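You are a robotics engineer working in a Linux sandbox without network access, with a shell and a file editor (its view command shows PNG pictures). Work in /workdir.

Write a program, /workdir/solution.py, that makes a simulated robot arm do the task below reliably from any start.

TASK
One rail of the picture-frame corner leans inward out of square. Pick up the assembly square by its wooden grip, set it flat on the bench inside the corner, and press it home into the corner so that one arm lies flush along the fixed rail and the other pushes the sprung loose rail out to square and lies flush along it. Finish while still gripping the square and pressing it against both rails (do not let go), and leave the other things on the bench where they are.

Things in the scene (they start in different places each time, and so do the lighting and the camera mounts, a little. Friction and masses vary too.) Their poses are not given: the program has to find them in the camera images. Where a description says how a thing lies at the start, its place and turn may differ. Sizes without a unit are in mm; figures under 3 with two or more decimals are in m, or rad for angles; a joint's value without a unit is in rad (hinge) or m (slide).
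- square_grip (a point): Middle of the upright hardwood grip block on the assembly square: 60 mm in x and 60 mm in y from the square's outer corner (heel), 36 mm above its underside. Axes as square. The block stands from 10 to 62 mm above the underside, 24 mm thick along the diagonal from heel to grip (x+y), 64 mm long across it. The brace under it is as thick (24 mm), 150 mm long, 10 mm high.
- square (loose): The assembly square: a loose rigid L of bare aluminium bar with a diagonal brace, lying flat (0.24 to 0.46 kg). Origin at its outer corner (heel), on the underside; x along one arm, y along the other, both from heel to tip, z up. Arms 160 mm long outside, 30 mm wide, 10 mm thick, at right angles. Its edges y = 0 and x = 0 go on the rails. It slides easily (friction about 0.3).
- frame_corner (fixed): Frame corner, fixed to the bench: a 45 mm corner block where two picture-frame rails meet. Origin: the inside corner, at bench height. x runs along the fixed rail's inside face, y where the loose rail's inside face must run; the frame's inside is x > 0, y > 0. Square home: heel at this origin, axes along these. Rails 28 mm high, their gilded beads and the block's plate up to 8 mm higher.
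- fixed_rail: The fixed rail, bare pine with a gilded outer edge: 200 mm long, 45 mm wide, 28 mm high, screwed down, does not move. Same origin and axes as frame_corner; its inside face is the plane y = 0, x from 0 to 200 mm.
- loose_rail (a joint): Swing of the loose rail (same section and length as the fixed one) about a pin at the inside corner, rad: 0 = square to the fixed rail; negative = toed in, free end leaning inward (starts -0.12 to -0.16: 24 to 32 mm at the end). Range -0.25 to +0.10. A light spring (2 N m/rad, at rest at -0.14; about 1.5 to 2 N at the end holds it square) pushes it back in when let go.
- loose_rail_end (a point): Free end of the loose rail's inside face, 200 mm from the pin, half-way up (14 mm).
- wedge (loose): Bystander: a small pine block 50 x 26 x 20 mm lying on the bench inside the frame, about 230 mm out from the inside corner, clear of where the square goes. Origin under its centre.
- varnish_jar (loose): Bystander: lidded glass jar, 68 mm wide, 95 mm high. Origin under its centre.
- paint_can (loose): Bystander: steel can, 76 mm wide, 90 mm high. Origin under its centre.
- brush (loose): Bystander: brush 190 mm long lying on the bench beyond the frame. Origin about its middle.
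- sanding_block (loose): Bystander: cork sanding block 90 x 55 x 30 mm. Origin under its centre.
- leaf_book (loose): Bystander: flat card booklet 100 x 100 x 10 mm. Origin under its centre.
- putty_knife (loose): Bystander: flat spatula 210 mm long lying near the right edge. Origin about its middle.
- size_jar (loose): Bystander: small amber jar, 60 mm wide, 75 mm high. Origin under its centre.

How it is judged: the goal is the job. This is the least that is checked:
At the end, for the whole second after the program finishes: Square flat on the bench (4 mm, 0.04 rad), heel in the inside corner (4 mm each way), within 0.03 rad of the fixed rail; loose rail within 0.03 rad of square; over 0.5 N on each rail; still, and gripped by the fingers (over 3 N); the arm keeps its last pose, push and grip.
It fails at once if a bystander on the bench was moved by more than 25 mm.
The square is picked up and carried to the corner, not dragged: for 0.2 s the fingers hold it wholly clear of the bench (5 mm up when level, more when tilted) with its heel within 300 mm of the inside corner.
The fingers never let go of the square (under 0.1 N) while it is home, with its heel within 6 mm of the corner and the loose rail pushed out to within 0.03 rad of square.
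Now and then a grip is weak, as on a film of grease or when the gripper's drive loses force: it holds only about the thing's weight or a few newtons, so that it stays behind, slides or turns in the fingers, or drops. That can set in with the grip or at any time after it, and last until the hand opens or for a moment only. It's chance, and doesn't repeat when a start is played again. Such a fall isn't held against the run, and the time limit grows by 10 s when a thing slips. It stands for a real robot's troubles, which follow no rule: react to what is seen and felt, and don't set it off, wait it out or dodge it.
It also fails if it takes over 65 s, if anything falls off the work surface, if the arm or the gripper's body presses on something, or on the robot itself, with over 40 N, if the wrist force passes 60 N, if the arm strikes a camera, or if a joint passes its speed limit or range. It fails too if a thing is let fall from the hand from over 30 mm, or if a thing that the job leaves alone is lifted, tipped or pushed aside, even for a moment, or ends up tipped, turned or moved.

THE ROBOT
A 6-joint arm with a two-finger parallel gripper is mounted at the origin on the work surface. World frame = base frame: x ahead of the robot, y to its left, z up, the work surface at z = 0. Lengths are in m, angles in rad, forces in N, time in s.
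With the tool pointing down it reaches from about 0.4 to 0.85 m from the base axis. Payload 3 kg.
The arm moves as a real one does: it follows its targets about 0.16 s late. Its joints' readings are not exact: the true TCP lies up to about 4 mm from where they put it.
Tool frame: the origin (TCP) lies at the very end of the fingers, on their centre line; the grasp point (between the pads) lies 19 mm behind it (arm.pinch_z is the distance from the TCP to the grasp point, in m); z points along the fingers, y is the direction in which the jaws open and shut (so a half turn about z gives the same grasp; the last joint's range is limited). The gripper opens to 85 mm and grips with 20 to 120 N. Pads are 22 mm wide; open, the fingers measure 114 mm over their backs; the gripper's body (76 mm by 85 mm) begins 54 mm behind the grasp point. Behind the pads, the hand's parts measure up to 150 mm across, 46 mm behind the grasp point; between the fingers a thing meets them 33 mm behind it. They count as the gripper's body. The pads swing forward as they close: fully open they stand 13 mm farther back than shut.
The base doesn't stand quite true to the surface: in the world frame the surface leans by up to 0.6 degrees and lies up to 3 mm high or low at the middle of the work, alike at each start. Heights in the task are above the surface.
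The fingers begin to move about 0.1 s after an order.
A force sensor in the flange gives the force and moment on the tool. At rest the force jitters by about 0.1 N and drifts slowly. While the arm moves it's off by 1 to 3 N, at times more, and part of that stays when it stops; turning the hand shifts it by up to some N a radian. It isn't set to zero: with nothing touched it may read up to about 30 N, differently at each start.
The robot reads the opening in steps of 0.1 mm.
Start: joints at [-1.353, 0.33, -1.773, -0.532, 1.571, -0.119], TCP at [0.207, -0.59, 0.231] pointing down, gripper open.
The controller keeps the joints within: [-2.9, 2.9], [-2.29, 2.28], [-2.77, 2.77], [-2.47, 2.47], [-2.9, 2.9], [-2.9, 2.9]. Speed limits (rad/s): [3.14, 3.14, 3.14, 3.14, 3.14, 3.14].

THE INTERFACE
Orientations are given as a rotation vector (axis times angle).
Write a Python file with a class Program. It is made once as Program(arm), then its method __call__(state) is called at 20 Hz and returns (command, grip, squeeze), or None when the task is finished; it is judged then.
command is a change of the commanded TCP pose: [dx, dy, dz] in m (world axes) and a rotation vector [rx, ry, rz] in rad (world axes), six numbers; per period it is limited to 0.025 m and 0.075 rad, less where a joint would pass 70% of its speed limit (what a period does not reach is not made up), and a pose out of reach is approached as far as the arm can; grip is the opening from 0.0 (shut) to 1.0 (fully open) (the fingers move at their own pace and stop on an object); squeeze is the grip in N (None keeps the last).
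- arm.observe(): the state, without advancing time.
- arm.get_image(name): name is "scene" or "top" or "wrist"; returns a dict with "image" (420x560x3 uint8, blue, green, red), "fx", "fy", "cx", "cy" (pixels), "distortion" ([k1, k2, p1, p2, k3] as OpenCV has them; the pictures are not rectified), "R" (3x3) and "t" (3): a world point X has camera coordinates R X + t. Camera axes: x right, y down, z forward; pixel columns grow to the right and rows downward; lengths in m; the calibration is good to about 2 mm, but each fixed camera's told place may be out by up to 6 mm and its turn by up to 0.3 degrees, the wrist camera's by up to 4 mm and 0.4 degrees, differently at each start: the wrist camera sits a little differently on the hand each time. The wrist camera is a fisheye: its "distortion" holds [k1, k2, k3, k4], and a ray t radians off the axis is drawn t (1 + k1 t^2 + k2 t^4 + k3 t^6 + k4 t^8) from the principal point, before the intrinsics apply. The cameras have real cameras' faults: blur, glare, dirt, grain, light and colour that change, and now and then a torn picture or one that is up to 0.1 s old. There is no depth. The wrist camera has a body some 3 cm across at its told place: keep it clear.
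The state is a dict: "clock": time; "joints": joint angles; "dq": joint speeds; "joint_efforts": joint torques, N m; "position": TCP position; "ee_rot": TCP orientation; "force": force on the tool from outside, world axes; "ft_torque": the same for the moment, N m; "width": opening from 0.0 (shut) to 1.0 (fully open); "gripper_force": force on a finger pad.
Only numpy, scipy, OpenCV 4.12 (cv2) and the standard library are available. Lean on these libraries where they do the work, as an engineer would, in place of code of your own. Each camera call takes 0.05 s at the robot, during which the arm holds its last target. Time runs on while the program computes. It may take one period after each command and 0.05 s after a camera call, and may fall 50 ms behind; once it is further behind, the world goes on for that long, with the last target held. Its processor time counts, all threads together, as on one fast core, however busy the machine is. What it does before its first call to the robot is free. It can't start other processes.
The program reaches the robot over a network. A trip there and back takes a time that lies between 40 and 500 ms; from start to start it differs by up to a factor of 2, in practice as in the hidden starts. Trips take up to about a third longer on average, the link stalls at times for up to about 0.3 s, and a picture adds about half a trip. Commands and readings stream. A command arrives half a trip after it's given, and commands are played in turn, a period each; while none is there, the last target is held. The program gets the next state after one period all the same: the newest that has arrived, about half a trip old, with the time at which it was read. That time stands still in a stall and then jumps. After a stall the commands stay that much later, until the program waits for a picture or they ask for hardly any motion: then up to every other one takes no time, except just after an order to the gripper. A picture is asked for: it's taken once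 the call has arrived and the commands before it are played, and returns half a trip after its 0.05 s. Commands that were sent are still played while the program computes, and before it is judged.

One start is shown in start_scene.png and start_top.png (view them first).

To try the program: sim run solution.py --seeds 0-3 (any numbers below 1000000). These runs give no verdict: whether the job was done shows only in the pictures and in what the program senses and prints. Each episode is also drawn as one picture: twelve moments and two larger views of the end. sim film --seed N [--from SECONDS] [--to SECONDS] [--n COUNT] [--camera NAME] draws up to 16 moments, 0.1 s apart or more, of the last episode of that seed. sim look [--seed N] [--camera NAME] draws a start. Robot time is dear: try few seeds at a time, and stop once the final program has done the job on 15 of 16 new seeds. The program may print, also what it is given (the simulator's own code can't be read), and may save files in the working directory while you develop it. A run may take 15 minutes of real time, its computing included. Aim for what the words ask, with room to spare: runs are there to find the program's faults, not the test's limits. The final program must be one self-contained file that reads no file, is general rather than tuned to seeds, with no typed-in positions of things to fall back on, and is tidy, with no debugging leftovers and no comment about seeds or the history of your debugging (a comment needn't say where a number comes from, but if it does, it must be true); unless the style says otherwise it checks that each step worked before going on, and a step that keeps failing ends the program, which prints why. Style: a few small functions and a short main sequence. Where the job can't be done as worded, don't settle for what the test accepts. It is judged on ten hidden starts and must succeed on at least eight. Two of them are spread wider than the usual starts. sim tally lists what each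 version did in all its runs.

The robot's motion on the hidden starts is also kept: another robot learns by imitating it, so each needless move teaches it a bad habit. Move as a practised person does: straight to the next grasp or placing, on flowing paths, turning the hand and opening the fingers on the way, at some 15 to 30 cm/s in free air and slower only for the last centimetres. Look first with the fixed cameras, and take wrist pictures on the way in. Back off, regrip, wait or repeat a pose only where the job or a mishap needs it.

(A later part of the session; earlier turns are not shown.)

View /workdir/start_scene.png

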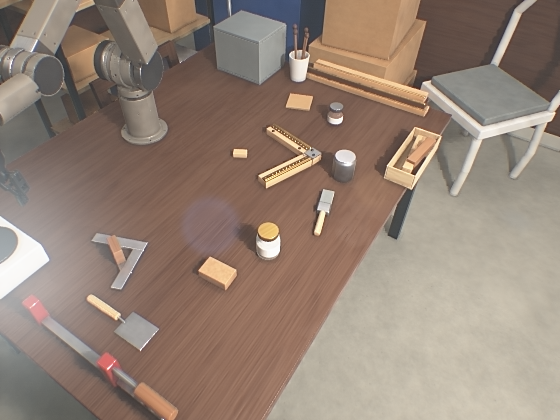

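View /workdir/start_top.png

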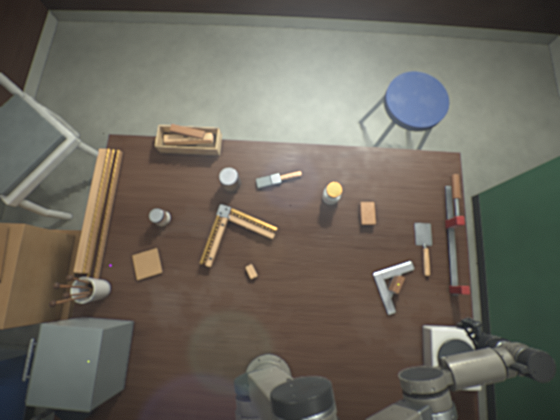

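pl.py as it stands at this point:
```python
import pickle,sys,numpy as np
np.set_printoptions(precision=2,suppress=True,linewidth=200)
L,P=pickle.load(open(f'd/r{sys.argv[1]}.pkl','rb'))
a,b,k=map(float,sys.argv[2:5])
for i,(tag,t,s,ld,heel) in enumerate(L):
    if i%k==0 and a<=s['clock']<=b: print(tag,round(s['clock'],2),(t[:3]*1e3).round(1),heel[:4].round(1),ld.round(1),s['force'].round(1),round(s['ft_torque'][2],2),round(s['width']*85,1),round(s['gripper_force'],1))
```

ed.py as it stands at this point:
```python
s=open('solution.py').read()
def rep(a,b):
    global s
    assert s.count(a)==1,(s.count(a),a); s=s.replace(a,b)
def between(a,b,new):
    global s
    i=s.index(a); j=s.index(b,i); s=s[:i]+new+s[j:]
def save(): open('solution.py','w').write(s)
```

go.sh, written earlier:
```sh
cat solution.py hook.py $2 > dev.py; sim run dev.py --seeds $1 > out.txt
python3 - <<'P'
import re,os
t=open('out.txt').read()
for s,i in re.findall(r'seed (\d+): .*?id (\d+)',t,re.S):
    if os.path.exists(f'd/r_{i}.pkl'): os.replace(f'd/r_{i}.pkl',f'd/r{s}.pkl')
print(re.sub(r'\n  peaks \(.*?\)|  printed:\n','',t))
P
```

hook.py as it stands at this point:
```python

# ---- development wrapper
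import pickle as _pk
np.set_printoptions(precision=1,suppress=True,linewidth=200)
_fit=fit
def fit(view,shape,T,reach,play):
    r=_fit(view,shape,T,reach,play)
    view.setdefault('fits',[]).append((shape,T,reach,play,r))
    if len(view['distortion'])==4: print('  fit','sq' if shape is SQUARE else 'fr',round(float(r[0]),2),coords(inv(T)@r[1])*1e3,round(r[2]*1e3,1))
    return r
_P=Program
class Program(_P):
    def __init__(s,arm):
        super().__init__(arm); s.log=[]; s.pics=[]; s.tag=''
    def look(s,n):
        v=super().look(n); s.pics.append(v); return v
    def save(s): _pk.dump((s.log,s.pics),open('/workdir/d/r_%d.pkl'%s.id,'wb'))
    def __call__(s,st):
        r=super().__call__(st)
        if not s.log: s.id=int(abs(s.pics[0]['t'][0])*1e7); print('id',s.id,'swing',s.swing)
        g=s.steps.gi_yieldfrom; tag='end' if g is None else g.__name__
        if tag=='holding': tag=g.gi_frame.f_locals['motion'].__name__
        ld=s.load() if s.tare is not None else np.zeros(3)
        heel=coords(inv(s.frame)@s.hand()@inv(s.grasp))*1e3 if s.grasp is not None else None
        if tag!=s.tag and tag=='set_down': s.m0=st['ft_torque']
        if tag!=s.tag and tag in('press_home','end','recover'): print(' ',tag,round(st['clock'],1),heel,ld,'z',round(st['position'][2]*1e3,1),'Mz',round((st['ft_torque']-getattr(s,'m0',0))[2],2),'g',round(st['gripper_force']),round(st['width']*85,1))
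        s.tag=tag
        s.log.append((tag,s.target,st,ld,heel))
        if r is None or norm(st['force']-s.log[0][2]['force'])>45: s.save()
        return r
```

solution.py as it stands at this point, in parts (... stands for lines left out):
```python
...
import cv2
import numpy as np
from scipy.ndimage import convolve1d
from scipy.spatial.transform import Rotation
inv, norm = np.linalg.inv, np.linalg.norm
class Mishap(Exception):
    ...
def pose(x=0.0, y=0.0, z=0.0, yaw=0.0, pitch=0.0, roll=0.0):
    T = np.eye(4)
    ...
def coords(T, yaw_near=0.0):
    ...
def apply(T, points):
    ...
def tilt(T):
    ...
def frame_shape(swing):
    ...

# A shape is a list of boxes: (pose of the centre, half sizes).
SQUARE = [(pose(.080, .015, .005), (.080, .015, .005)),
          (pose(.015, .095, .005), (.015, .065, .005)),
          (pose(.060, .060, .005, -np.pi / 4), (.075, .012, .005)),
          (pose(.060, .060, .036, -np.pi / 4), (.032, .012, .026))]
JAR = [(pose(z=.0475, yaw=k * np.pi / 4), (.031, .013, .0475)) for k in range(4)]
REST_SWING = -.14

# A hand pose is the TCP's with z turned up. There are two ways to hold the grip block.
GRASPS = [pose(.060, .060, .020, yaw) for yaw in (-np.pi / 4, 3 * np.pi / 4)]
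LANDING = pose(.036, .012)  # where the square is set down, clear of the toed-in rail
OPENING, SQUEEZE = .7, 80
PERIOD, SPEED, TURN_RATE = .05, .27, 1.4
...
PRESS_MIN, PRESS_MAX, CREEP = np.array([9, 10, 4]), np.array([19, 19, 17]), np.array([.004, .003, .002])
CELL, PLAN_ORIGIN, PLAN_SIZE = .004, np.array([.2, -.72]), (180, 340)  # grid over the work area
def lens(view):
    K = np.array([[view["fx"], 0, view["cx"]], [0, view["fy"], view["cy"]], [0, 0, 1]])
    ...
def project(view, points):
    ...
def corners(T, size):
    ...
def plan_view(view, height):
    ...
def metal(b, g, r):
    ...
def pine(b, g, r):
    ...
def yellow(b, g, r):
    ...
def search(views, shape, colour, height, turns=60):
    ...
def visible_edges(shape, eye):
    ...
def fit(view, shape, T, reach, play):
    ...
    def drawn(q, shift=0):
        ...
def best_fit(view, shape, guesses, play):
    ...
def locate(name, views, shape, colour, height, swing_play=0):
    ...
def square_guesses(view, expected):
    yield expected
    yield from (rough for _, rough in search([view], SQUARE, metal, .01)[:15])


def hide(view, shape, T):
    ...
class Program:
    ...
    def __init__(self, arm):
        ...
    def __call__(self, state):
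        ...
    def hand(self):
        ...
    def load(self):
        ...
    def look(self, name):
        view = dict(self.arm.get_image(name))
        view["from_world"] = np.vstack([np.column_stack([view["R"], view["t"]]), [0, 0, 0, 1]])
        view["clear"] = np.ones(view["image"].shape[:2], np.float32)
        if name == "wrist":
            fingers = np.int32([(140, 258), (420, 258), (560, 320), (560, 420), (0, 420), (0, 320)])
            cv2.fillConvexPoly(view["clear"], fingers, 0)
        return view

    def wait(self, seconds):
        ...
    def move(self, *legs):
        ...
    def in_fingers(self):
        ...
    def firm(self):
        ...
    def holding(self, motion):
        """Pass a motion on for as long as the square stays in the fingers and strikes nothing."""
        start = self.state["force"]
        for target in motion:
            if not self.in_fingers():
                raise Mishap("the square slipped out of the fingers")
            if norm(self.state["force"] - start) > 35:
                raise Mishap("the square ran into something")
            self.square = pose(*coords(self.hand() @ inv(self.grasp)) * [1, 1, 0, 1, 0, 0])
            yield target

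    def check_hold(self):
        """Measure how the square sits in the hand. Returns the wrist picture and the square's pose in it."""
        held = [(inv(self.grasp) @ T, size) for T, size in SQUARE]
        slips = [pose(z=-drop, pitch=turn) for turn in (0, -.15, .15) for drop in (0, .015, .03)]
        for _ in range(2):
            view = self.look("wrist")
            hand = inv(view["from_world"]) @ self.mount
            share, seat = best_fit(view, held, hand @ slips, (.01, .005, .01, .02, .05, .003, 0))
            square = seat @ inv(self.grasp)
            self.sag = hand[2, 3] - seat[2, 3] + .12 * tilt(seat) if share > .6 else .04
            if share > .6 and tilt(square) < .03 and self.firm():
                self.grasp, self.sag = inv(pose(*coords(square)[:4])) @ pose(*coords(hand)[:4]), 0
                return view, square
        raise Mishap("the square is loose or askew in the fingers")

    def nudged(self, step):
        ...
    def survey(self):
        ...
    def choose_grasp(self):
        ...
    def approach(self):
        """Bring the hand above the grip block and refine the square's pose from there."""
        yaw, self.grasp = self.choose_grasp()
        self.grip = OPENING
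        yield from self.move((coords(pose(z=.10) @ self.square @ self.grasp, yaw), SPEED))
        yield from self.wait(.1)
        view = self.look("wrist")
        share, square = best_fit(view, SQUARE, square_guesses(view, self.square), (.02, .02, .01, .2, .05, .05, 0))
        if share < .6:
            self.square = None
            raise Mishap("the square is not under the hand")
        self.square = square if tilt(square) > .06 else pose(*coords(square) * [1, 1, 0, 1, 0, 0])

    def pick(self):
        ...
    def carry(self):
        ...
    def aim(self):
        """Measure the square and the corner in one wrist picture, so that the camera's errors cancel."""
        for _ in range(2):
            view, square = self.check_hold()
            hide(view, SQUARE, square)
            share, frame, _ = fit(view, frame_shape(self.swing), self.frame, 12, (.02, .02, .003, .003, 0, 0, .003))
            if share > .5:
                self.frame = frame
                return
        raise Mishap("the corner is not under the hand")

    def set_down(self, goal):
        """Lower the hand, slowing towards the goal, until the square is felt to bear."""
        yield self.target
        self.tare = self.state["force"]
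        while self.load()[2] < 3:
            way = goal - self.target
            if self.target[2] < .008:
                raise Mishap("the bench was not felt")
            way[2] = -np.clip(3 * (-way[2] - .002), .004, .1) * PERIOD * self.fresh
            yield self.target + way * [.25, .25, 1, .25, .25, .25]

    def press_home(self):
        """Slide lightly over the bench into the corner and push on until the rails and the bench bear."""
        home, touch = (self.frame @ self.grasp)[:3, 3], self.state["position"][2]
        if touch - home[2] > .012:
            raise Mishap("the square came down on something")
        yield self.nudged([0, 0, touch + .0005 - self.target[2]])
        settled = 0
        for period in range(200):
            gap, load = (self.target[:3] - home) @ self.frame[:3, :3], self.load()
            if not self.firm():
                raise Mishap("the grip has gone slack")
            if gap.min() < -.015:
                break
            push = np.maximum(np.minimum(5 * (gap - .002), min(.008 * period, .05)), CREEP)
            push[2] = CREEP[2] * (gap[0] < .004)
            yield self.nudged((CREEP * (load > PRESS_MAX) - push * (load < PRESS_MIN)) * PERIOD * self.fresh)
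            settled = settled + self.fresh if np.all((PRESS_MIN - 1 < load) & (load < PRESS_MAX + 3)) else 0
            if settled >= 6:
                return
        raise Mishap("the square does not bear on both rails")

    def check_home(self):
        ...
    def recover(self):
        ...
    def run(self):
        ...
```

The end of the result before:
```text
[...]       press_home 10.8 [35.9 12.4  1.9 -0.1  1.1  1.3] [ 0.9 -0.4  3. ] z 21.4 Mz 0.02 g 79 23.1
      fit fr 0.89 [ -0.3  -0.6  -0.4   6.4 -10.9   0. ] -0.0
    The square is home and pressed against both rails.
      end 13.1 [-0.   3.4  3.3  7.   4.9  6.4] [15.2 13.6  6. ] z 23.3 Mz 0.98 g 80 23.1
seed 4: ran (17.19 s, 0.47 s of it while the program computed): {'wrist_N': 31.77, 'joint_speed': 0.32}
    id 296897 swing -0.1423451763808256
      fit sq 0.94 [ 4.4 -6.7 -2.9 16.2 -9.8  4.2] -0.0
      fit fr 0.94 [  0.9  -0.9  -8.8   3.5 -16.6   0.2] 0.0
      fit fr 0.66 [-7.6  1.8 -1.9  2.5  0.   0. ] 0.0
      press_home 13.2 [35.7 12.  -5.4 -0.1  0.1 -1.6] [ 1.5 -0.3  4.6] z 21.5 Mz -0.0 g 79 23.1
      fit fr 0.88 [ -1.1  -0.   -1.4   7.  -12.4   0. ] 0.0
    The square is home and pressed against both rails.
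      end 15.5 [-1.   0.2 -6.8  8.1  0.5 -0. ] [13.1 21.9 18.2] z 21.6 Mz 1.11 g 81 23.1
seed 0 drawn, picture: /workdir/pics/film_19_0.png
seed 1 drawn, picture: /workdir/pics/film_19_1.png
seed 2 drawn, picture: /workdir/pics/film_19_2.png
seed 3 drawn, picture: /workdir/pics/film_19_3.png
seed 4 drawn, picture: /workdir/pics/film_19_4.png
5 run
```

```bash
cd /workdir; python3 pl.py 0 9.2 11.8 2; python3 pl.py 3 11 13.2 2; cat > t4.py <<'E'
import sys,pickle,solution as S
from solution import *
np.set_printoptions(precision=1,suppress=True,linewidth=200)
o=[]
for i in sys.argv[1:]:
    L,P=pickle.load(open(f'd/r{i}.pkl','rb')); v=P[-1]
    sh,T,_,_,r=v['fits'][-1]; sq=r[1]@sh[0][0]@inv(SQUARE[0][0])
    F=[f[4][1] for p in P for f in p.get('fits',[]) if len(f[0])==5][-1]
    s,F2,sw=fit(v,frame_shape(.01),F,5,(.005,.005,.002,.001,0,0,.03))
    eye=inv(v['from_world']@F)[:2,3]
    print(i,'sees','loose' if eye[1]>eye[0] else 'fixed',round(s,2),'square in frame',coords(inv(F2)@sq)*1e3,'rail',round((sw+.01)*1e3,1))
    X,Y=np.meshgrid(np.arange(-.03,.17,.0003),np.arange(-.03,.17,.0003))
    uv=project(v,apply(F2,np.c_[X.ravel(),Y.ravel(),X.ravel()*0+.010])).reshape(*X.shape,2).astype('f4')
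    o.append(cv2.remap(v['image'],uv,None,cv2.INTER_CUBIC))
if len(o)>3: cv2.imwrite('a.png',np.vstack([np.hstack(o[:2]),np.hstack(o[2:4])]))
E
python3 t4.py 0 1 3 4 2
```

View /workdir/a.png

```text
set_down 9.22 [552.4  54.2  19.6] [36.5 10.8  6.4  2.4] [0.2 0.3 0.2] [  2.8   8.  -17.9] 0.07 23.1 78.5
press_home 9.32 [552.4  54.2  22.3] [36.5 10.8  5.2  2.4] [ 1.3 -0.4  3.6] [  1.9   8.9 -14.4] 0.09 23.1 79.0
press_home 9.42 [553.1  54.5  22.3] [35.8 11.   5.3  1.9] [ 1.7 -1.2  8.3] [ 1.7  9.9 -9.8] 0.09 23.1 79.5
press_home 9.5 [555.6  56.   22.3] [35.2 11.3  5.3  1.1] [ 3.5 -1.6 14.5] [ 0.1 10.6 -3.5] 0.1 23.1 80.5
press_home 9.63 [559.8  58.   22.4] [34.9 11.4  5.4  0.9] [ 3.2 -2.3 14.8] [ 0.6 11.3 -3.3] 0.1 23.1 80.5
press_home 9.7 [565.   58.6  22.4] [34.9 11.5  5.4  0.8] [ 3.2 -2.1 15. ] [ 0.5 11.1 -3.1] 0.12 23.1 80.5
press_home 9.82 [570.1  58.4  22.4] [34.2 11.3  5.4  0.8] [ 0.3 -0.3  0.4] [  2.8   8.6 -17.7] 0.06 23.1 78.5
press_home 9.93 [575.1  57.7  22.4] [31.8 10.8  5.7  0.8] [0.4 0.1 0. ] [  2.6   8.3 -18.1] 0.07 23.1 78.7
press_home 10.0 [580.1  56.8  22.4] [28.3 10.1  7.  -1.1] [ 0.7 -0.2 -0.8] [  2.4   8.6 -18.8] 0.06 23.1 78.7
press_home 10.12 [583.5  56.2  22.4] [21.9  7.9  8.8 -3.2] [-0.2 -1.1 -0.1] [  3.5   9.2 -18.2] 0.08 23.1 78.7
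press_home 10.21 [585.4  56.   22.4] [18.7  6.1  8.1 -2.5] [ 1.6  0.  -0.4] [  1.5   8.6 -18.5] -0.02 23.1 78.5
press_home 10.32 [586.6  56.   22.3] [13.7  4.3  7.3 -1.6] [ 1.3 -0.1  0.3] [  1.9   8.7 -17.8] -0.06 23.1 78.5
press_home 10.41 [587.2  56.2  22.1] [10.2  3.5  7.  -1.6] [ 2.  -0.2  0.1] [  1.2   8.9 -18. ] -0.09 23.1 78.5
press_home 10.52 [587.7  56.3  21.9] [ 6.8  2.8  6.5 -1.7] [2.8 2.9 0.1] [ -0.4   6.2 -18. ] 0.07 23.1 78.6
press_home 10.62 [588.2  56.5  21.7] [ 4.8  2.5  6.1 -1.8] [4.  7.7 1.1] [ -2.7   1.8 -17. ] 0.29 23.1 78.8
press_home 10.72 [588.6  56.7  21.5] [ 3.7  2.4  5.8 -1.8] [5.1 8.5 1.6] [ -4.    1.3 -16.5] 0.39 23.1 79.0
press_home 10.81 [589.1  56.9  21.3] [ 3.1  2.4  5.6 -1.8] [5.9 9.4 2.4] [ -5.1   0.7 -15.7] 0.43 23.1 79.0
press_home 10.93 [589.5  56.8  21.2] [ 2.3  2.3  5.5 -1.8] [ 7.2 10.8  4.2] [ -6.7  -0.4 -13.9] 0.5 23.1 79.5
press_home 11.02 [589.9  56.7  21.2] [ 1.7  2.3  5.4 -1.7] [ 7.7 11.9  5.8] [ -7.4  -1.3 -12.3] 0.53 23.1 79.7
press_home 11.1 [590.3  56.6  21.2] [ 1.2  2.3  5.4 -1.8] [ 8.6 13.3  7.3] [ -8.6  -2.4 -10.8] 0.6 23.1 79.9
press_home 11.22 [590.3  56.6  21.2] [ 0.6  2.3  5.3 -1.7] [17.  16.7 15.3] [-17.6  -3.6  -2.8] 0.77 23.1 81.1
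recover 11.32 [590.   56.6  21.3] [ 0.5  2.3  5.1 -1.7] [26.1 20.1 22.5] [-27.3  -4.6   4.4] 0.94 23.1 82.1
recover 11.43 [589.1  56.5  21.4] [ 0.3  2.2  5.2 -1.6] [33.3 22.4 28.8] [-34.9  -5.   10.8] 1.14 23.1 83.0
recover 11.53 [586.3  56.   21.5] [ 0.3  2.2  5.1 -1.6] [38.  23.7 32.9] [-39.7  -5.1  14.9] 1.23 23.1 83.6
recover 11.62 [581.5  55.2  21.7] [ 0.3  2.2  5.1 -1.6] [38.  23.6 33.2] [-39.7  -5.   15.1] 1.22 23.1 83.6
recover 11.72 [575.8  54.3  22. ] [ 0.3  2.2  5.  -1.6] [38.  23.6 33.1] [-39.7  -5.   15. ] 1.22 23.1 83.6
recover 11.8 [570.1  53.3  22.3] [ 0.3  2.3  5.1 -1.6] [37.7 23.5 33.1] [-39.4  -4.9  15. ] 1.24 23.1 83.6
press_home 11.08 [464.2 117.6  21.9] [35.2 12.3  1.9 -0.1] [ 2.1 -0.4 11. ] [1.1 0.2 7.1] 0.06 23.1 79.9
press_home 11.2 [466.6 119.1  21.9] [35.2 12.2  1.9  0.1] [0.4 0.1 3.5] [ 2.8 -0.3 -0.5] 0.06 23.1 78.9
press_home 11.3 [471.5 121.3  21.9] [34.4 11.5  1.9 -0.5] [ 3.1  2.4 14.1] [ 0.2 -2.7 10.2] 0.03 23.1 80.5
press_home 11.4 [476.4 122.6  21.9] [32.8 10.1  1.8 -0.7] [2.  1.4 8.9] [ 1.3 -1.7  4.9] 0.05 23.1 79.8
press_home 11.49 [481.4 123.4  21.9] [30.   7.9  1.9 -0.5] [2.2 0.6 6.4] [ 1.  -0.9  2.5] 0.05 23.1 79.3
press_home 11.6 [486.3 124.   21.9] [25.4  5.6  1.9 -0.3] [1.  0.  3.6] [ 2.2 -0.2 -0.4] 0.04 23.1 79.0
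press_home 11.69 [489.6 124.4  21.9] [21.2  4.3  2.2 -0.2] [ 0.8  0.1 -0.3] [ 2.4 -0.3 -4.2] 0.01 23.1 78.5
press_home 11.8 [491.4 124.8  21.9] [15.6  3.7  3.   0.3] [ 3.   5.8 -0.9] [ 0.5 -6.1 -4.8] 0.28 23.1 78.6
press_home 11.9 [492.4 125.1  21.8] [10.3  3.7  4.1  0.4] [ 2.6  7.  -0.6] [ 0.9 -7.3 -4.5] 0.32 23.1 78.6
press_home 11.99 [493.  125.5  21.6] [6.6 3.6 5.  0.4] [ 3.3  8.1 -0.9] [ 0.2 -8.4 -4.9] 0.34 23.1 78.7
press_home 12.09 [493.3 125.8  21.4] [ 3.9  3.6  5.6 -0.5] [ 4.1  9.8 -1. ] [ -0.4 -10.1  -4.9] 0.4 23.1 78.7
press_home 12.19 [493.7 125.8  21.2] [ 2.5  3.5  5.9 -0.2] [ 5.4 10.8 -1. ] [ -1.7 -11.2  -4.9] 0.47 23.1 78.8
press_home 12.3 [494.1 125.8  21. ] [1.4 3.5 5.9 0.1] [ 5.9 12.1  1.6] [ -2.2 -12.5  -2.4] 0.51 23.1 79.0
press_home 12.4 [494.5 125.8  20.8] [0.9 3.4 5.7 0.5] [ 6.1 13.   2.5] [ -2.3 -13.4  -1.5] 0.54 23.1 79.2
press_home 12.49 [494.9 125.9  20.6] [0.5 3.3 5.5 0.5] [ 6.2 12.9  2.2] [ -2.4 -13.3  -1.8] 0.56 23.1 79.3
press_home 12.59 [495.3 125.9  20.4] [0.1 3.3 5.3 0.5] [ 6.4 12.6  1.9] [ -2.6 -13.   -2.1] 0.6 23.1 79.3
press_home 12.69 [495.7 125.9  20.2] [-0.3  3.3  5.1  0.5] [ 6.7 13.   2.4] [ -2.9 -13.4  -1.6] 0.59 23.1 79.3
press_home 12.79 [495.9 125.9  20.1] [-0.5  3.3  4.8  0.6] [ 9.9 13.9  5. ] [ -6.  -14.4   1. ] 0.73 23.1 79.7
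press_home 12.9 [495.9 125.9  20.1] [-0.7  3.3  4.3  0.6] [12.6 13.8  5.9] [ -8.8 -14.5   1.9] 0.85 23.1 80.0
press_home 12.98 [495.9 125.9  20.1] [-0.8  3.3  4.   0.6] [14.1 13.9  6.2] [-10.2 -14.7   2.3] 0.95 23.1 80.1
0 sees loose 0.57 square in frame [-0.2  0.9  1.2 11.2 17.1 23.2] rail 19.2
1 sees fixed 0.56 square in frame [-0.9 -1.4 -2.2 15.  -7.6 -4.4] rail 10.0
3 sees loose 0.57 square in frame [ 0.7  2.6  3.2  7.  12.4 14. ] rail -5.3
4 sees fixed 0.66 square in frame [-2.  -3.1 -7.6  8.9 -8.4 -8.8] rail 9.9
2 sees fixed 0.74 square in frame [-0.1 -0.9 -0.9 13.  -1.8  1.2] rail 10.2
```

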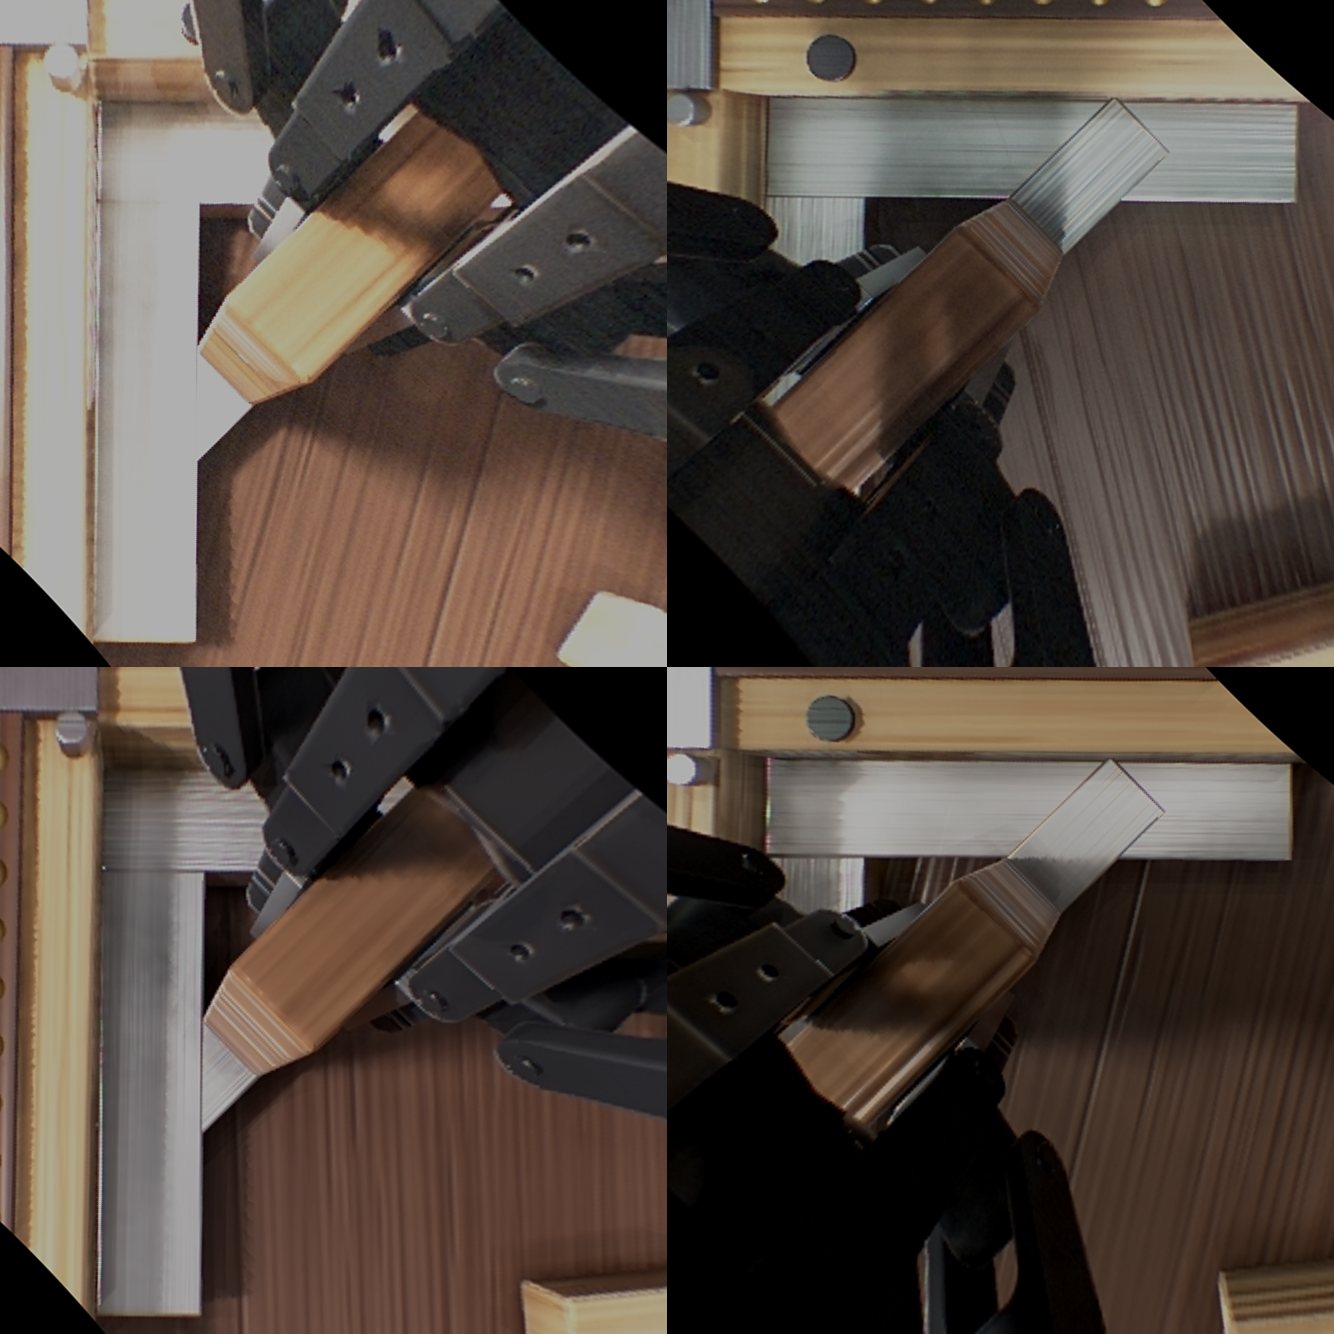

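```bash
cd /workdir; cat > e2.py <<'E'
from ed import *
between('LANDING =','CELL,','''# The brace's corners stand 1.5 mm proud of the arms and bear on the rails, which swings the
# loose rail a little past the square's own heading. The heading aimed at makes up for that.
BRACE_CORNER, HEADING = .1045, -.007
LANDING = pose(.038, .012, yaw=HEADING)  # where the square is set down, clear of the toed-in rail
OPENING, SQUEEZE = .7, 100
PERIOD, SPEED, TURN_RATE = .05, .27, 1.4

# The press, per frame axis: against the loose rail, the fixed rail and the bench.
PRESS_MIN, PRESS_MAX = np.array([8.5, 6, 3]), np.array([19, 12, 17])
CREEP = np.array([.0015, .002, .0015])

''')
rep('REST_SWING = -.14','REST_SWING, SPRING = -.14, 2.0')
between('    def load','    def look','''    def wrench(self):
        return np.array([self.state["force"], self.state["ft_torque"]]) @ self.frame[:3, :3]

    def load(self):
        """Force on the square since it last hung free, in the frame's axes.

        Friction at the heel can pass for the fixed rail's push, so that push
        counts only as far as the moment about the heel bears it out.
        """
        (x, y, z), moment = self.wrench() - self.tare
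        about_heel = moment[2] + self.grasp[0, 3] * y - self.grasp[1, 3] * x
        return np.array([x, min(y, (about_heel - SPRING * REST_SWING) / BRACE_CORNER), z])

''')
rep('self.tare = self.state["force"]','self.tare = self.wrench()')
rep('start = self.state["force"]','free = self.wrench() if self.tare is None else self.tare')
rep('norm(self.state["force"] - start) > 35','norm((self.wrench() - free)[0]) > 38')
between('            push = np.max','            yield self.nudged((CREEP','''            push = np.maximum(np.minimum(5 * (gap - [.002, .0035, 0]), min(.008 * period, .05)), CREEP)
            push[0] *= gap[0] > .003 or load[1] > PRESS_MIN[1] / 2  # the fixed rail comes first
            push[2] = CREEP[2] * (gap[0] < .004)
''')
rep('(.01, .005, .01, .02, .05, .003, 0)','(.01, .005, .004, .02, .02, .003, 0)')
save()
E
python3 e2.py; cat > t5.py <<'E'
import sys,pickle,glob
from solution import *
np.set_printoptions(precision=1,suppress=True,linewidth=200)
rng=np.random.default_rng(0)
for fn in sys.argv[1:]:
    L,P=pickle.load(open(fn,'rb'))
    for v in P:
        if len(v['distortion'])!=4 or 'fits' not in v: continue
        sh,T,_,play,r=v['fits'][-1]
        if len(sh)==5:
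            play=(.02,.02,.003,.003,0,0,.003);o=[]
            for a in np.arange(8)*np.pi/4:
                s,U,_=fit(v,sh,r[1]@pose(.013*np.cos(a),.013*np.sin(a)),12,play);o.append('%.2f/%.1f'%(s,norm(coords(inv(r[1])@U)[:2])*1e3))
            print(fn,'frame %.2f'%r[0],*o)
        elif np.allclose(sh[0][0],SQUARE[0][0]):
            o=[]
            for sc,g in search([v],SQUARE,metal,.01)[:15]:
                s,U,_=fit(v,SQUARE,g,12,(.02,.02,.01,.2,.05,.05,0));o.append('%.2f/%.0f'%(s,norm(coords(inv(r[1])@U)[:2])*1e3))
            print(fn,'sq %.2f'%r[0],*o)
        else:
            s,U,_=fit(v,sh,T,12,(.01,.005,.004,.02,.02,.003,0));print(fn,'held',round(s,2),coords(inv(T)@U)*1e3)
E
python3 t5.py d/r[0-4].pkl d/old0.pkl
```

```text
d/r0.pkl sq 0.87 0.50/106 0.47/106 0.40/106 0.49/106 0.89/0 0.45/106 0.91/0 0.21/76 0.41/96 0.89/0 0.91/0 0.42/95 0.18/73 0.22/67 0.17/73
d/r0.pkl frame 0.75 0.76/0.3 0.75/0.3 0.76/0.3 0.76/0.3 0.76/0.4 0.76/0.4 0.77/0.5 0.76/0.4
d/r0.pkl sq 0.89 0.89/0 0.90/0 0.89/0 0.90/0 0.45/107 0.43/107 0.50/106 0.36/160 0.89/0 0.37/159 0.89/0 0.27/169 0.44/56 0.45/57 0.43/107
d/r0.pkl frame 0.57 0.59/0.5 0.59/0.4 0.60/0.5 0.60/0.4 0.59/0.3 0.59/0.2 0.59/0.2 0.59/0.3
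d/r0.pkl held 0.94 [-0.3 -0.9 -2.3 15.3 -7.8 -0.1]
d/r0.pkl held 0.94 [-0.3 -0.9 -2.4 15.2 -7.9 -0.1]
d/r0.pkl sq 0.89 0.89/0 0.89/0 0.26/235 0.24/218 0.90/0 0.28/237 0.34/156 0.18/213 0.23/175 0.28/142 0.36/106 0.88/0 0.28/238 0.33/107 0.39/107
d/r0.pkl frame 0.53 0.54/0.2 0.54/0.5 0.57/0.5 0.57/0.2 0.56/0.1 0.56/0.2 0.56/0.1 0.56/0.1
d/r0.pkl held 0.85 [-0.1 -0.7 -3.  10.2 -4.9  0.1]
d/r1.pkl sq 0.87 0.88/0 0.88/0 0.89/0 0.88/0 0.57/105 0.58/105 0.88/0 0.39/74 0.21/213 0.31/157 0.45/105 0.36/160 0.49/106 0.35/105 0.87/0
d/r1.pkl frame 0.55 0.54/0.2 0.58/0.5 0.59/0.6 0.55/0.5 0.57/0.6 0.58/0.5 0.54/0.3 0.58/0.4
d/r1.pkl sq 0.88 0.87/0 0.88/0 0.49/107 0.27/83 0.43/107 0.88/0 0.41/107 0.36/342 0.22/78 0.24/37 0.90/0 0.41/107 0.37/336 0.21/82 0.30/307
d/r1.pkl frame 0.67 0.65/0.2 0.64/0.2 0.65/0.2 0.65/0.3 0.65/0.3 0.66/0.3 0.66/0.3 0.65/0.2
d/r1.pkl held 0.91 [-0.3  0.1  0.5 14.  -5.   0.1]
d/r2.pkl sq 0.89 0.16/216 0.17/216 0.22/92 0.43/163 0.43/163 0.38/151 0.23/96 0.37/151 0.22/81 0.10/101 0.24/163 0.43/163 0.13/153 0.16/153 0.25/194
d/r2.pkl frame 0.72 0.71/0.1 0.70/0.1 0.71/0.2 0.72/0.4 0.72/0.5 0.72/0.5 0.72/0.2 0.72/0.1
d/r2.pkl held 0.78 [ 0.1  0.2 -0.9 11.3 -1.8  0. ]
d/r3.pkl sq 0.93 0.93/0 0.42/234 0.38/248 0.34/240 0.94/0 0.26/235 0.40/106 0.29/351 0.38/106 0.88/0 0.28/350 0.39/363 0.36/243 0.20/316 0.48/106
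d/r3.pkl frame 0.76 0.76/0.3 0.77/0.2 0.76/0.2 0.76/0.3 0.77/0.4 0.76/0.5 0.77/0.4 0.76/0.4
d/r3.pkl held 0.89 [-0.3 -0.6  0.1  6.5 -5.2  0. ]
d/r4.pkl sq 0.94 0.96/0 0.96/0 0.95/0 0.95/0 0.53/106 0.29/91 0.95/0 0.40/163 0.97/0 0.51/106 0.23/81 0.53/163 0.34/173 0.53/106 0.23/80
d/r4.pkl frame 0.66 0.68/0.5 0.67/0.5 0.68/0.6 0.69/0.7 0.69/0.7 0.68/0.7 0.67/0.8 0.67/0.6
d/r4.pkl held 0.89 [-1.  -0.  -0.7  6.6 -5.3  0. ]
d/old0.pkl sq 0.91 0.50/106 0.47/106 0.40/106 0.49/106 0.89/0 0.45/106 0.91/0 0.21/76 0.41/96 0.89/0 0.91/0 0.42/95 0.18/73 0.22/67 0.17/73
d/old0.pkl frame 0.74 0.77/0.2 0.76/0.2 0.76/0.2 0.76/0.2 0.77/0.3 0.77/0.4 0.79/0.4 0.78/0.3
d/old0.pkl sq 0.22 0.20/5 0.23/1 0.20/3 0.85/231 0.85/231 0.14/115 0.23/10 0.12/114 0.48/331 0.20/116 0.85/231 0.24/105 0.09/102 0.23/17 0.22/48
d/old0.pkl sq 0.88 0.23/225 0.23/225 0.89/0 0.88/0 0.26/227 0.32/140 0.22/205 0.26/135 0.22/160 0.24/228 0.90/0 0.28/126 0.90/0 0.45/108 0.19/137
d/old0.pkl sq 0.92 0.27/184 0.30/184 0.32/185 0.31/115 0.31/116 0.38/109 0.48/11 0.25/109 0.48/11 0.16/139 0.32/172 0.26/180 0.23/176 0.37/165 0.48/10
d/old0.pkl sq 0.91 0.33/171 0.32/171 0.27/179 0.44/9 0.31/167 0.30/115 0.29/113 0.28/110 0.33/178 0.28/180 0.44/10 0.24/178 0.27/95 0.48/9 0.34/99
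```

```bash
cd /workdir; cat > t6.py <<'E'
import pickle
from solution import *
o=[]
for fn,i in(('r0',3),('r2',3),('r3',3),('old0',5)):
    v=pickle.load(open(f'd/{fn}.pkl','rb'))[1][i]
    b,g,r=plan_view(v,.01)
    e=[cv2.resize(np.uint8(np.clip(x,0,1)*255),(222,420)) for x in(cv2.merge([b,g,r])/2+.5,cv2.merge([metal(b,g,r)]*3))]
    o.append(np.hstack([v['image']]+e))
cv2.imwrite('a.png',np.vstack(o))
E
python3 t6.py
```

View /workdir/a.png

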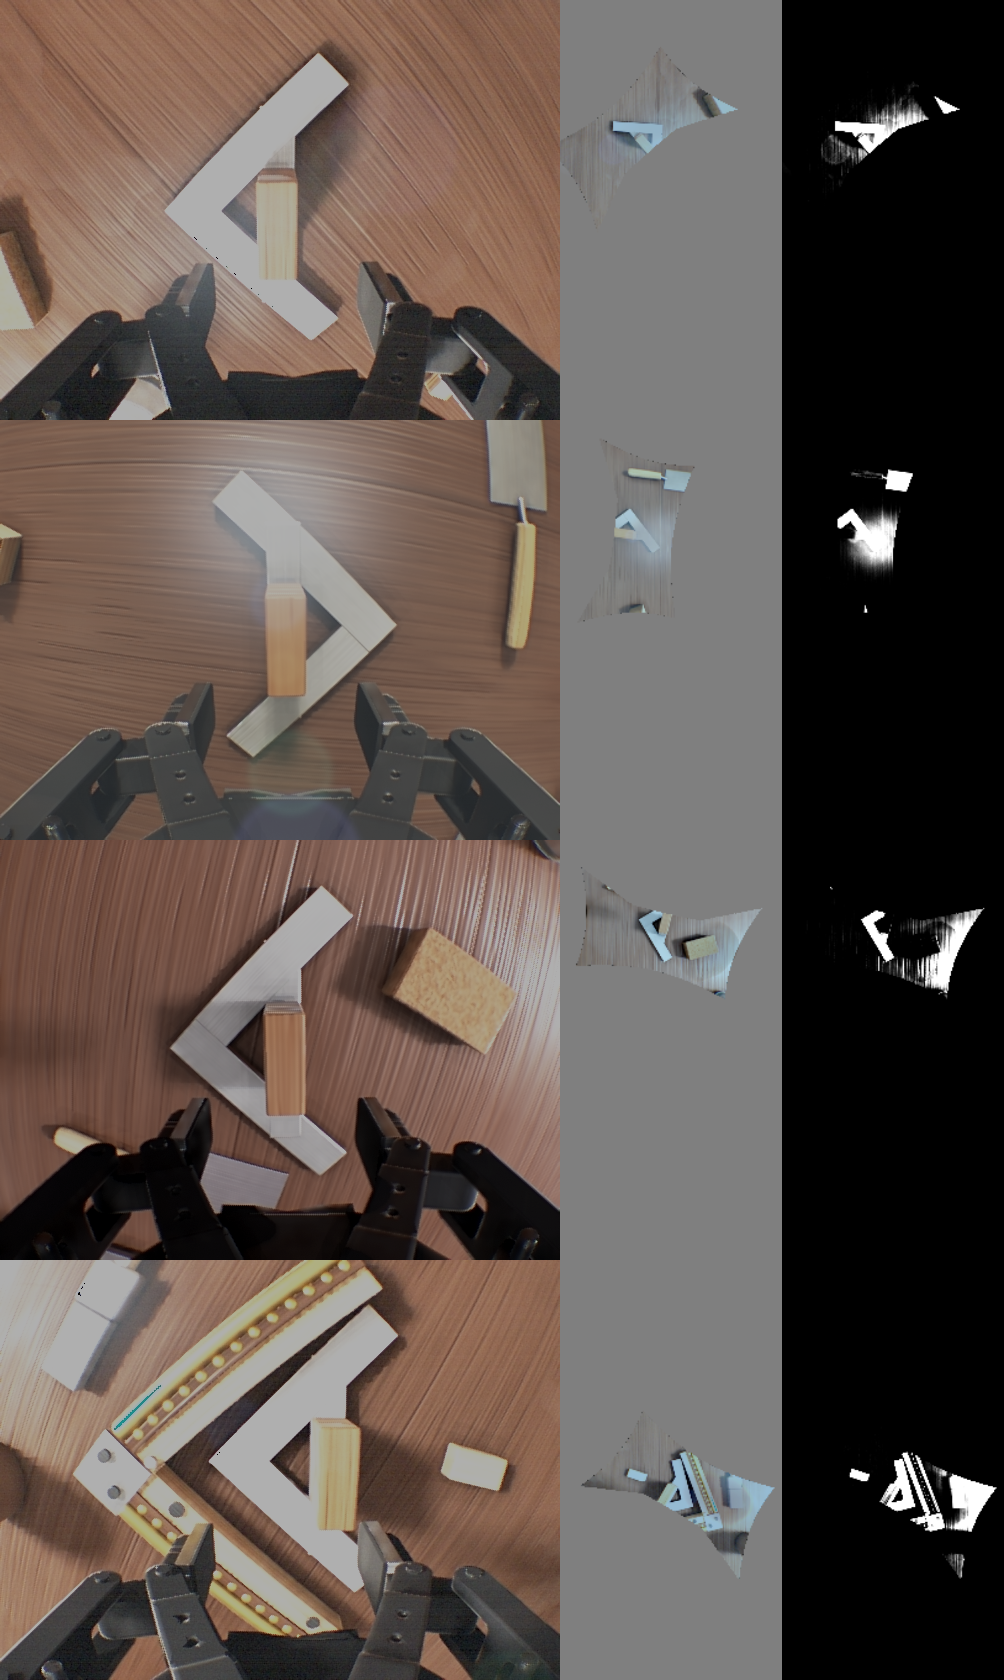

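```bash
cd /workdir; cat > e3.py <<'E'
from ed import *
rep('def pine(','''def metal_in_glare(b, g, r):
    return np.clip(b - r / 2, 0, 1)


def pine(''')
rep('search([view], SQUARE, metal, .01)','search([view], SQUARE, metal_in_glare, .01)')
rep('''fingers, 0)
''','''fingers, 0)
            view["clear"][258:360, 222:345] = self.grip > 0
''')
rep('if share > .5:','if share > .4:')
rep('if share < .6:','if share < .65:')
save()
E
python3 e3.py; sed -i "s/SQUARE,metal,/SQUARE,metal_in_glare,/; s/^            o=\[\]$/            o=[];v['clear'][258:360,222:345]=1/" t5.py; python3 t5.py d/r[0-4].pkl d/old[12].pkl | grep ' sq'|head -12; sed -i "s/'sq' if shape is SQUARE else 'fr'/'sq' if shape is SQUARE else 'fr' if len(shape)==5 else 'held'/" hook.py; bash go.sh 0-7
```

```text
d/r0.pkl sq 0.87 0.81/0 0.82/0 0.77/0 0.80/0 0.76/0 0.49/106 0.39/106 0.49/106 0.27/50 0.82/0 0.19/80 0.27/105 0.18/55 0.48/30 0.39/31
d/r0.pkl sq 0.89 0.83/0 0.83/0 0.83/0 0.83/0 0.36/160 0.37/159 0.79/0 0.72/1 0.44/107 0.44/107 0.35/159 0.42/168 0.47/106 0.47/163 0.36/11
d/r0.pkl sq 0.89 0.84/0 0.84/0 0.85/0 0.85/0 0.24/218 0.26/235 0.19/221 0.35/174 0.38/173 0.76/1 0.28/237 0.34/156 0.23/175 0.45/163 0.16/148
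d/r1.pkl sq 0.87 0.83/0 0.84/0 0.84/0 0.84/0 0.85/0 0.31/157 0.36/160 0.27/63 0.57/105 0.39/73 0.43/163 0.45/105 0.43/105 0.35/130 0.23/65
d/r1.pkl sq 0.88 0.88/0 0.87/0 0.88/0 0.88/0 0.25/78 0.25/49 0.33/103 0.39/30 0.84/0 0.24/70 0.40/30 0.39/30 0.20/81 0.28/126 0.38/106
d/r2.pkl sq 0.89 0.85/0 0.82/0 0.84/0 0.83/0 0.34/163 0.15/101 0.21/178 0.21/177 0.37/30 0.35/163 0.32/160 0.83/0 0.19/180 0.17/168 0.29/126
d/r3.pkl sq 0.93 0.90/0 0.93/0 0.91/0 0.90/0 0.46/163 0.43/162 0.85/0 0.39/160 0.26/135 0.25/103 0.33/125 0.24/102 0.90/0 0.51/162 0.40/30
d/r4.pkl sq 0.94 0.88/0 0.88/0 0.95/0 0.88/0 0.40/163 0.94/0 0.34/173 0.53/163 0.33/129 0.54/163 0.31/104 0.47/30 0.30/104 0.53/163 0.46/30
d/old1.pkl sq 0.87 0.84/0 0.85/0 0.85/0 0.85/0 0.86/0 0.31/154 0.35/160 0.23/62 0.53/105 0.38/73 0.43/163 0.45/104 0.43/105 0.34/130 0.22/103
d/old1.pkl sq 0.85 0.85/0 0.85/0 0.85/0 0.85/0 0.32/63 0.24/29 0.24/73 0.39/30 0.40/31 0.27/71 0.37/63 0.62/163 0.28/79 0.60/163 0.26/84
d/old1.pkl sq 0.86 0.87/0 0.87/0 0.86/0 0.86/0 0.61/163 0.37/65 0.30/74 0.60/163 0.31/72 0.87/0 0.22/89 0.27/98 0.45/160 0.33/72 0.44/160
d/old1.pkl sq 0.94 0.88/0 0.89/0 0.87/0 0.82/0 0.40/30 0.50/163 0.42/163 0.31/134 0.34/129 0.23/124 0.41/30 0.33/160 0.28/139 0.30/113 0.88/0
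seed 0: ran (13.57 s, 0.47 s of it while the program computed): {'wrist_N': 19.12, 'joint_speed': 0.37}
    id 512440 swing -0.13686012902377911
      fit sq 0.81 [-1.4 -4.1  3.6  2.7  9.2  2.7] -0.0
      fit held 0.81 [-0.5 -1.3  1.8  2.4  1.   0.1] 0.0
      fit fr 0.74 [ 0.4  1.3 -0.6  1.8  0.   0. ] 1.7
      press_home 9.6 [38.1 11.1  4.  -5.2  1.6  0.9] [0.7 0.2 3.8] z 21.8 Mz -0.0 g 99 22.8
      fit held 0.95 [-0.4 -0.9 -1.9  9.7 -9.6 -0.2] 0.0
    The square is home and pressed against both rails.
      end 11.8 [2.4 3.3 2.1 0.4 1.4 2.3] [7.9 8.8 6. ] z 22.1 Mz 0.41 g 99 22.8
seed 1: ran (17.01 s, 0.48 s of it while the program computed): {'wrist_N': 24.79, 'joint_speed': 0.21}
    id 198153 swing -0.14856100258020616
      fit sq 0.85 [-6.1  2.5  0.  13.6 -4.5  3.3] 0.0
      fit held 0.91 [ 0.1  1.8 -1.5  2.6  0.3 -0. ] -0.0
      fit fr 0.6 [-2.2  7.  -0.1  1.3  0.   0. ] 0.0
      press_home 10.9 [37.9 12.2 -0.2 -7.2 -0.2 -1.2] [-0.3 -0.9  3.2] z 21.2 Mz -0.03 g 98 22.8
      fit held 0.94 [-0.3  0.2 -0.1  1.5 -3.9  0. ] -0.0
    The square is home and pressed against both rails.
      end 15.4 [-0.6  1.9 -0.5 -4.4  0.5  1.8] [14.9 10.  14.2] z 21.3 Mz 0.78 g 100 22.8
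seed 2: ran (18.94 s, 0.47 s of it while the program computed): {'wrist_N': 33.85, 'joint_speed': 0.29}
    id 917652 swing -0.14163947472722177
      fit sq 0.85 [-8.1 -1.9 -0.5  4.5 -1.3 -3.8] 0.0
      fit held 0.87 [ 0.6 -1.8 -1.7 -0.3  2.7  0. ] 0.0
      fit fr 0.71 [-7.9  6.4 -0.6  0.6  0.   0. ] 0.0
      press_home 10.5 [37.8 12.1 -0.4 -7.1 -0.3 -1.3] [ 1.3 -0.2  4.3] z 20.2 Mz -0.04 g 98 22.8
      fit held 0.92 [-0.3  0.5 -1.7  3.2 -0.8  0.1] -0.0
    The square is home and pressed against both rails.
      end 17.3 [-0.5  1.8 -2.  -3.   2.7  3.9] [8.7 7.8 5.6] z 20.5 Mz 0.8 g 99 22.8
seed 3: ran (24.77 s, 0.49 s of it while the program computed): {'wrist_N': 30.23, 'joint_speed': 0.56}
    id 519889 swing -0.15151332392629915
      fit sq 0.9 [-0.5 -2.7  1.2  2.1  2.   0.6] 0.0
      fit held 0.86 [ 0.  -0.3 -0.1  2.1 -3.  -0.2] 0.0
      fit fr 0.77 [-0.7 -6.8 -1.3  0.6  0.  -0. ] 0.6
      press_home 10.8 [37.8 12.3  2.8 -7.   1.4  1. ] [1.6 0.1 3.5] z 21.4 Mz 0.03 g 98 22.8
      fit held 0.88 [-0.2 -0.5 -0.4  2.8 -5.5 -0. ] -0.0
    Attempt 1 failed: the square is not home in the corner.
      recover 12.8 [ 0.6  5.1  5.6 -4.4  5.8  3.9] [10.8  6.2  4.1] z 24.4 Mz 0.54 g 99 22.8
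      fit sq 0.91 [-0.2  0.1  1.5 -1.4  4.6  3.9] -0.0
      fit held 0.94 [-0.8 -0.5  0.5  0.8 -4.  -0. ] 0.0
      fit fr 0.45 [-1.7  1.9 -0.2  0.5  0.   0. ] 0.5
      press_home 20.6 [37.8 12.2  2.9 -7.1  1.4  0.6] [ 1.2 -0.5  5. ] z 21.2 Mz 0.02 g 98 22.8
      fit held 0.9 [-0.2 -0.1 -0.4  2.6 -2.9 -0.1] -0.0
    The square is home and pressed against both rails.
      end 23.2 [ 2.3  3.   2.3 -3.2  1.   4.7] [17.3  8.  18.9] z 21.5 Mz 0.66 g 101 22.8
seed 4: ran (18.29 s, 0.44 s of it while the program computed): {'wrist_N': 37.14, 'joint_speed': 0.32}
    id 296897 swing -0.1423451763808256
      fit sq 0.91 [ 4.4 -6.9 -3.3 18.4 -7.1 -0.6] -0.0
      fit held 0.93 [ 0.9 -1.  -4.9 -0.   6.9  0.2] -0.0
      fit fr 0.66 [-7.8  1.7 -2.2  2.2  0.   0. ] 0.0
      press_home 12.1 [37.7 12.1 -1.4 -7.1  0.  -1.5] [0.3 0.1 4.2] z 21.5 Mz -0.03 g 98 22.8
    Attempt 1 failed: the square ran into something.
    Attempt 2 failed: the square ran into something.
    Attempt 3 failed: the square ran into something.
    Attempt 4 failed: the square ran into something.
    Attempt 5 failed: the square ran into something.
    Giving up.
      end 16.8 [-1.3  1.9 -1.5 -9.4 -0.3 -1.1] [21.7  7.6 26. ] z 21.5 Mz 0.77 g 102 22.8
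seed 5: ran (17.49 s, 0.47 s of it while the program computed): {'wrist_N': 13.43, 'joint_speed': 0.2}
    id 270888 swing -0.14923825661833165
      fit sq 0.9 [-0.7 -3.5 -2.3  8.3 -3.4  2.9] 0.0
      fit held 0.83 [ 0.2 -2.  -2.1 -4.2 -9.   0.1] -0.0
      fit fr 0.62 [-3.4 -4.  -1.5  1.2  0.  -0. ] 0.0
      press_home 11.7 [37.8 12.   0.8 -7.1 -0.1 -1.5] [1.5 1.  5.2] z 21.6 Mz -0.04 g 36 23.5
      fit held 0.9 [ -2.    0.3  -0.5   7.4 -13.7   0.1] -0.0
    The square is home and pressed against both rails.
      end 15.8 [ 0.2  0.7 -1.2  0.2 -0.4 -1. ] [7.7 7.9 4.3] z 20.0 Mz 0.35 g 36 23.5
seed 6: ran (13.52 s, 0.44 s of it while the program computed): {'wrist_N': 36.26, 'joint_speed': 0.21}
    id 371601 swing -0.14389434783884128
      fit sq 0.87 [ 1.9  1.6  1.4  5.4 -5.5 -1.3] -0.0
      fit held 0.82 [ 1.2 -1.4  0.8  1.3 -4.3 -0.1] 0.0
      fit fr 0.61 [-3.5 -1.2 -0.2  0.4  0.  -0. ] 0.4
      press_home 10.3 [37.7 12.2  1.8 -7.   1.6  0.8] [1.5 0.2 6.4] z 20.8 Mz 0.01 g 99 22.8
    Attempt 1 failed: the square ran into something.
    Attempt 2 failed: the square ran into something.
    Attempt 3 failed: the square ran into something.
    Attempt 4 failed: the square ran into something.
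    Attempt 5 failed: the square ran into something.
    Giving up.
      end 12.0 [ 5.5  2.6  1.8 -5.5  2.7  6.2] [15.3 10.2 28. ] z 21.1 Mz 0.34 g 102 22.8
seed 7: ran (15.96 s, 0.47 s of it while the program computed): {'wrist_N': 31.09, 'joint_speed': 0.29}
    id 810722 swing -0.14859353682206777
      fit sq 0.91 [ 4.9  1.7  0.6 12.4 -3.2 -3.2] 0.0
      fit held 0.8 [ 1.8  0.3  0.  -0.3  4.9  0.2] 0.0
      fit fr 0.79 [-4.3 -2.9 -2.2  1.4  0.  -0. ] 1.3
      press_home 10.1 [37.8 12.1  2.7 -7.1  1.2  0.5] [ 0.7 -0.2  4.7] z 20.5 Mz 0.07 g 98 22.8
      fit held 0.9 [-1.1  0.1 -0.   5.6 -9.6  0. ] -0.0
    The square is home and pressed against both rails.
      end 14.4 [0.7 4.  3.3 2.1 7.7 7.8] [11.6  7.5  7.5] z 21.2 Mz 0.57 g 100 22.8
seed 0 drawn, picture: /workdir/pics/film_27_0.png
seed 1 drawn, picture: /workdir/pics/film_27_1.png
seed 2 drawn, picture: /workdir/pics/film_27_2.png
seed 3 drawn, picture: /workdir/pics/film_27_3.png
seed 4 drawn, picture: /workdir/pics/film_27_4.png
seed 5 drawn, picture: /workdir/pics/film_27_5.png
seed 6 drawn, picture: /workdir/pics/film_27_6.png
seed 7 drawn, picture: /workdir/pics/film_27_7.png
8 run
```

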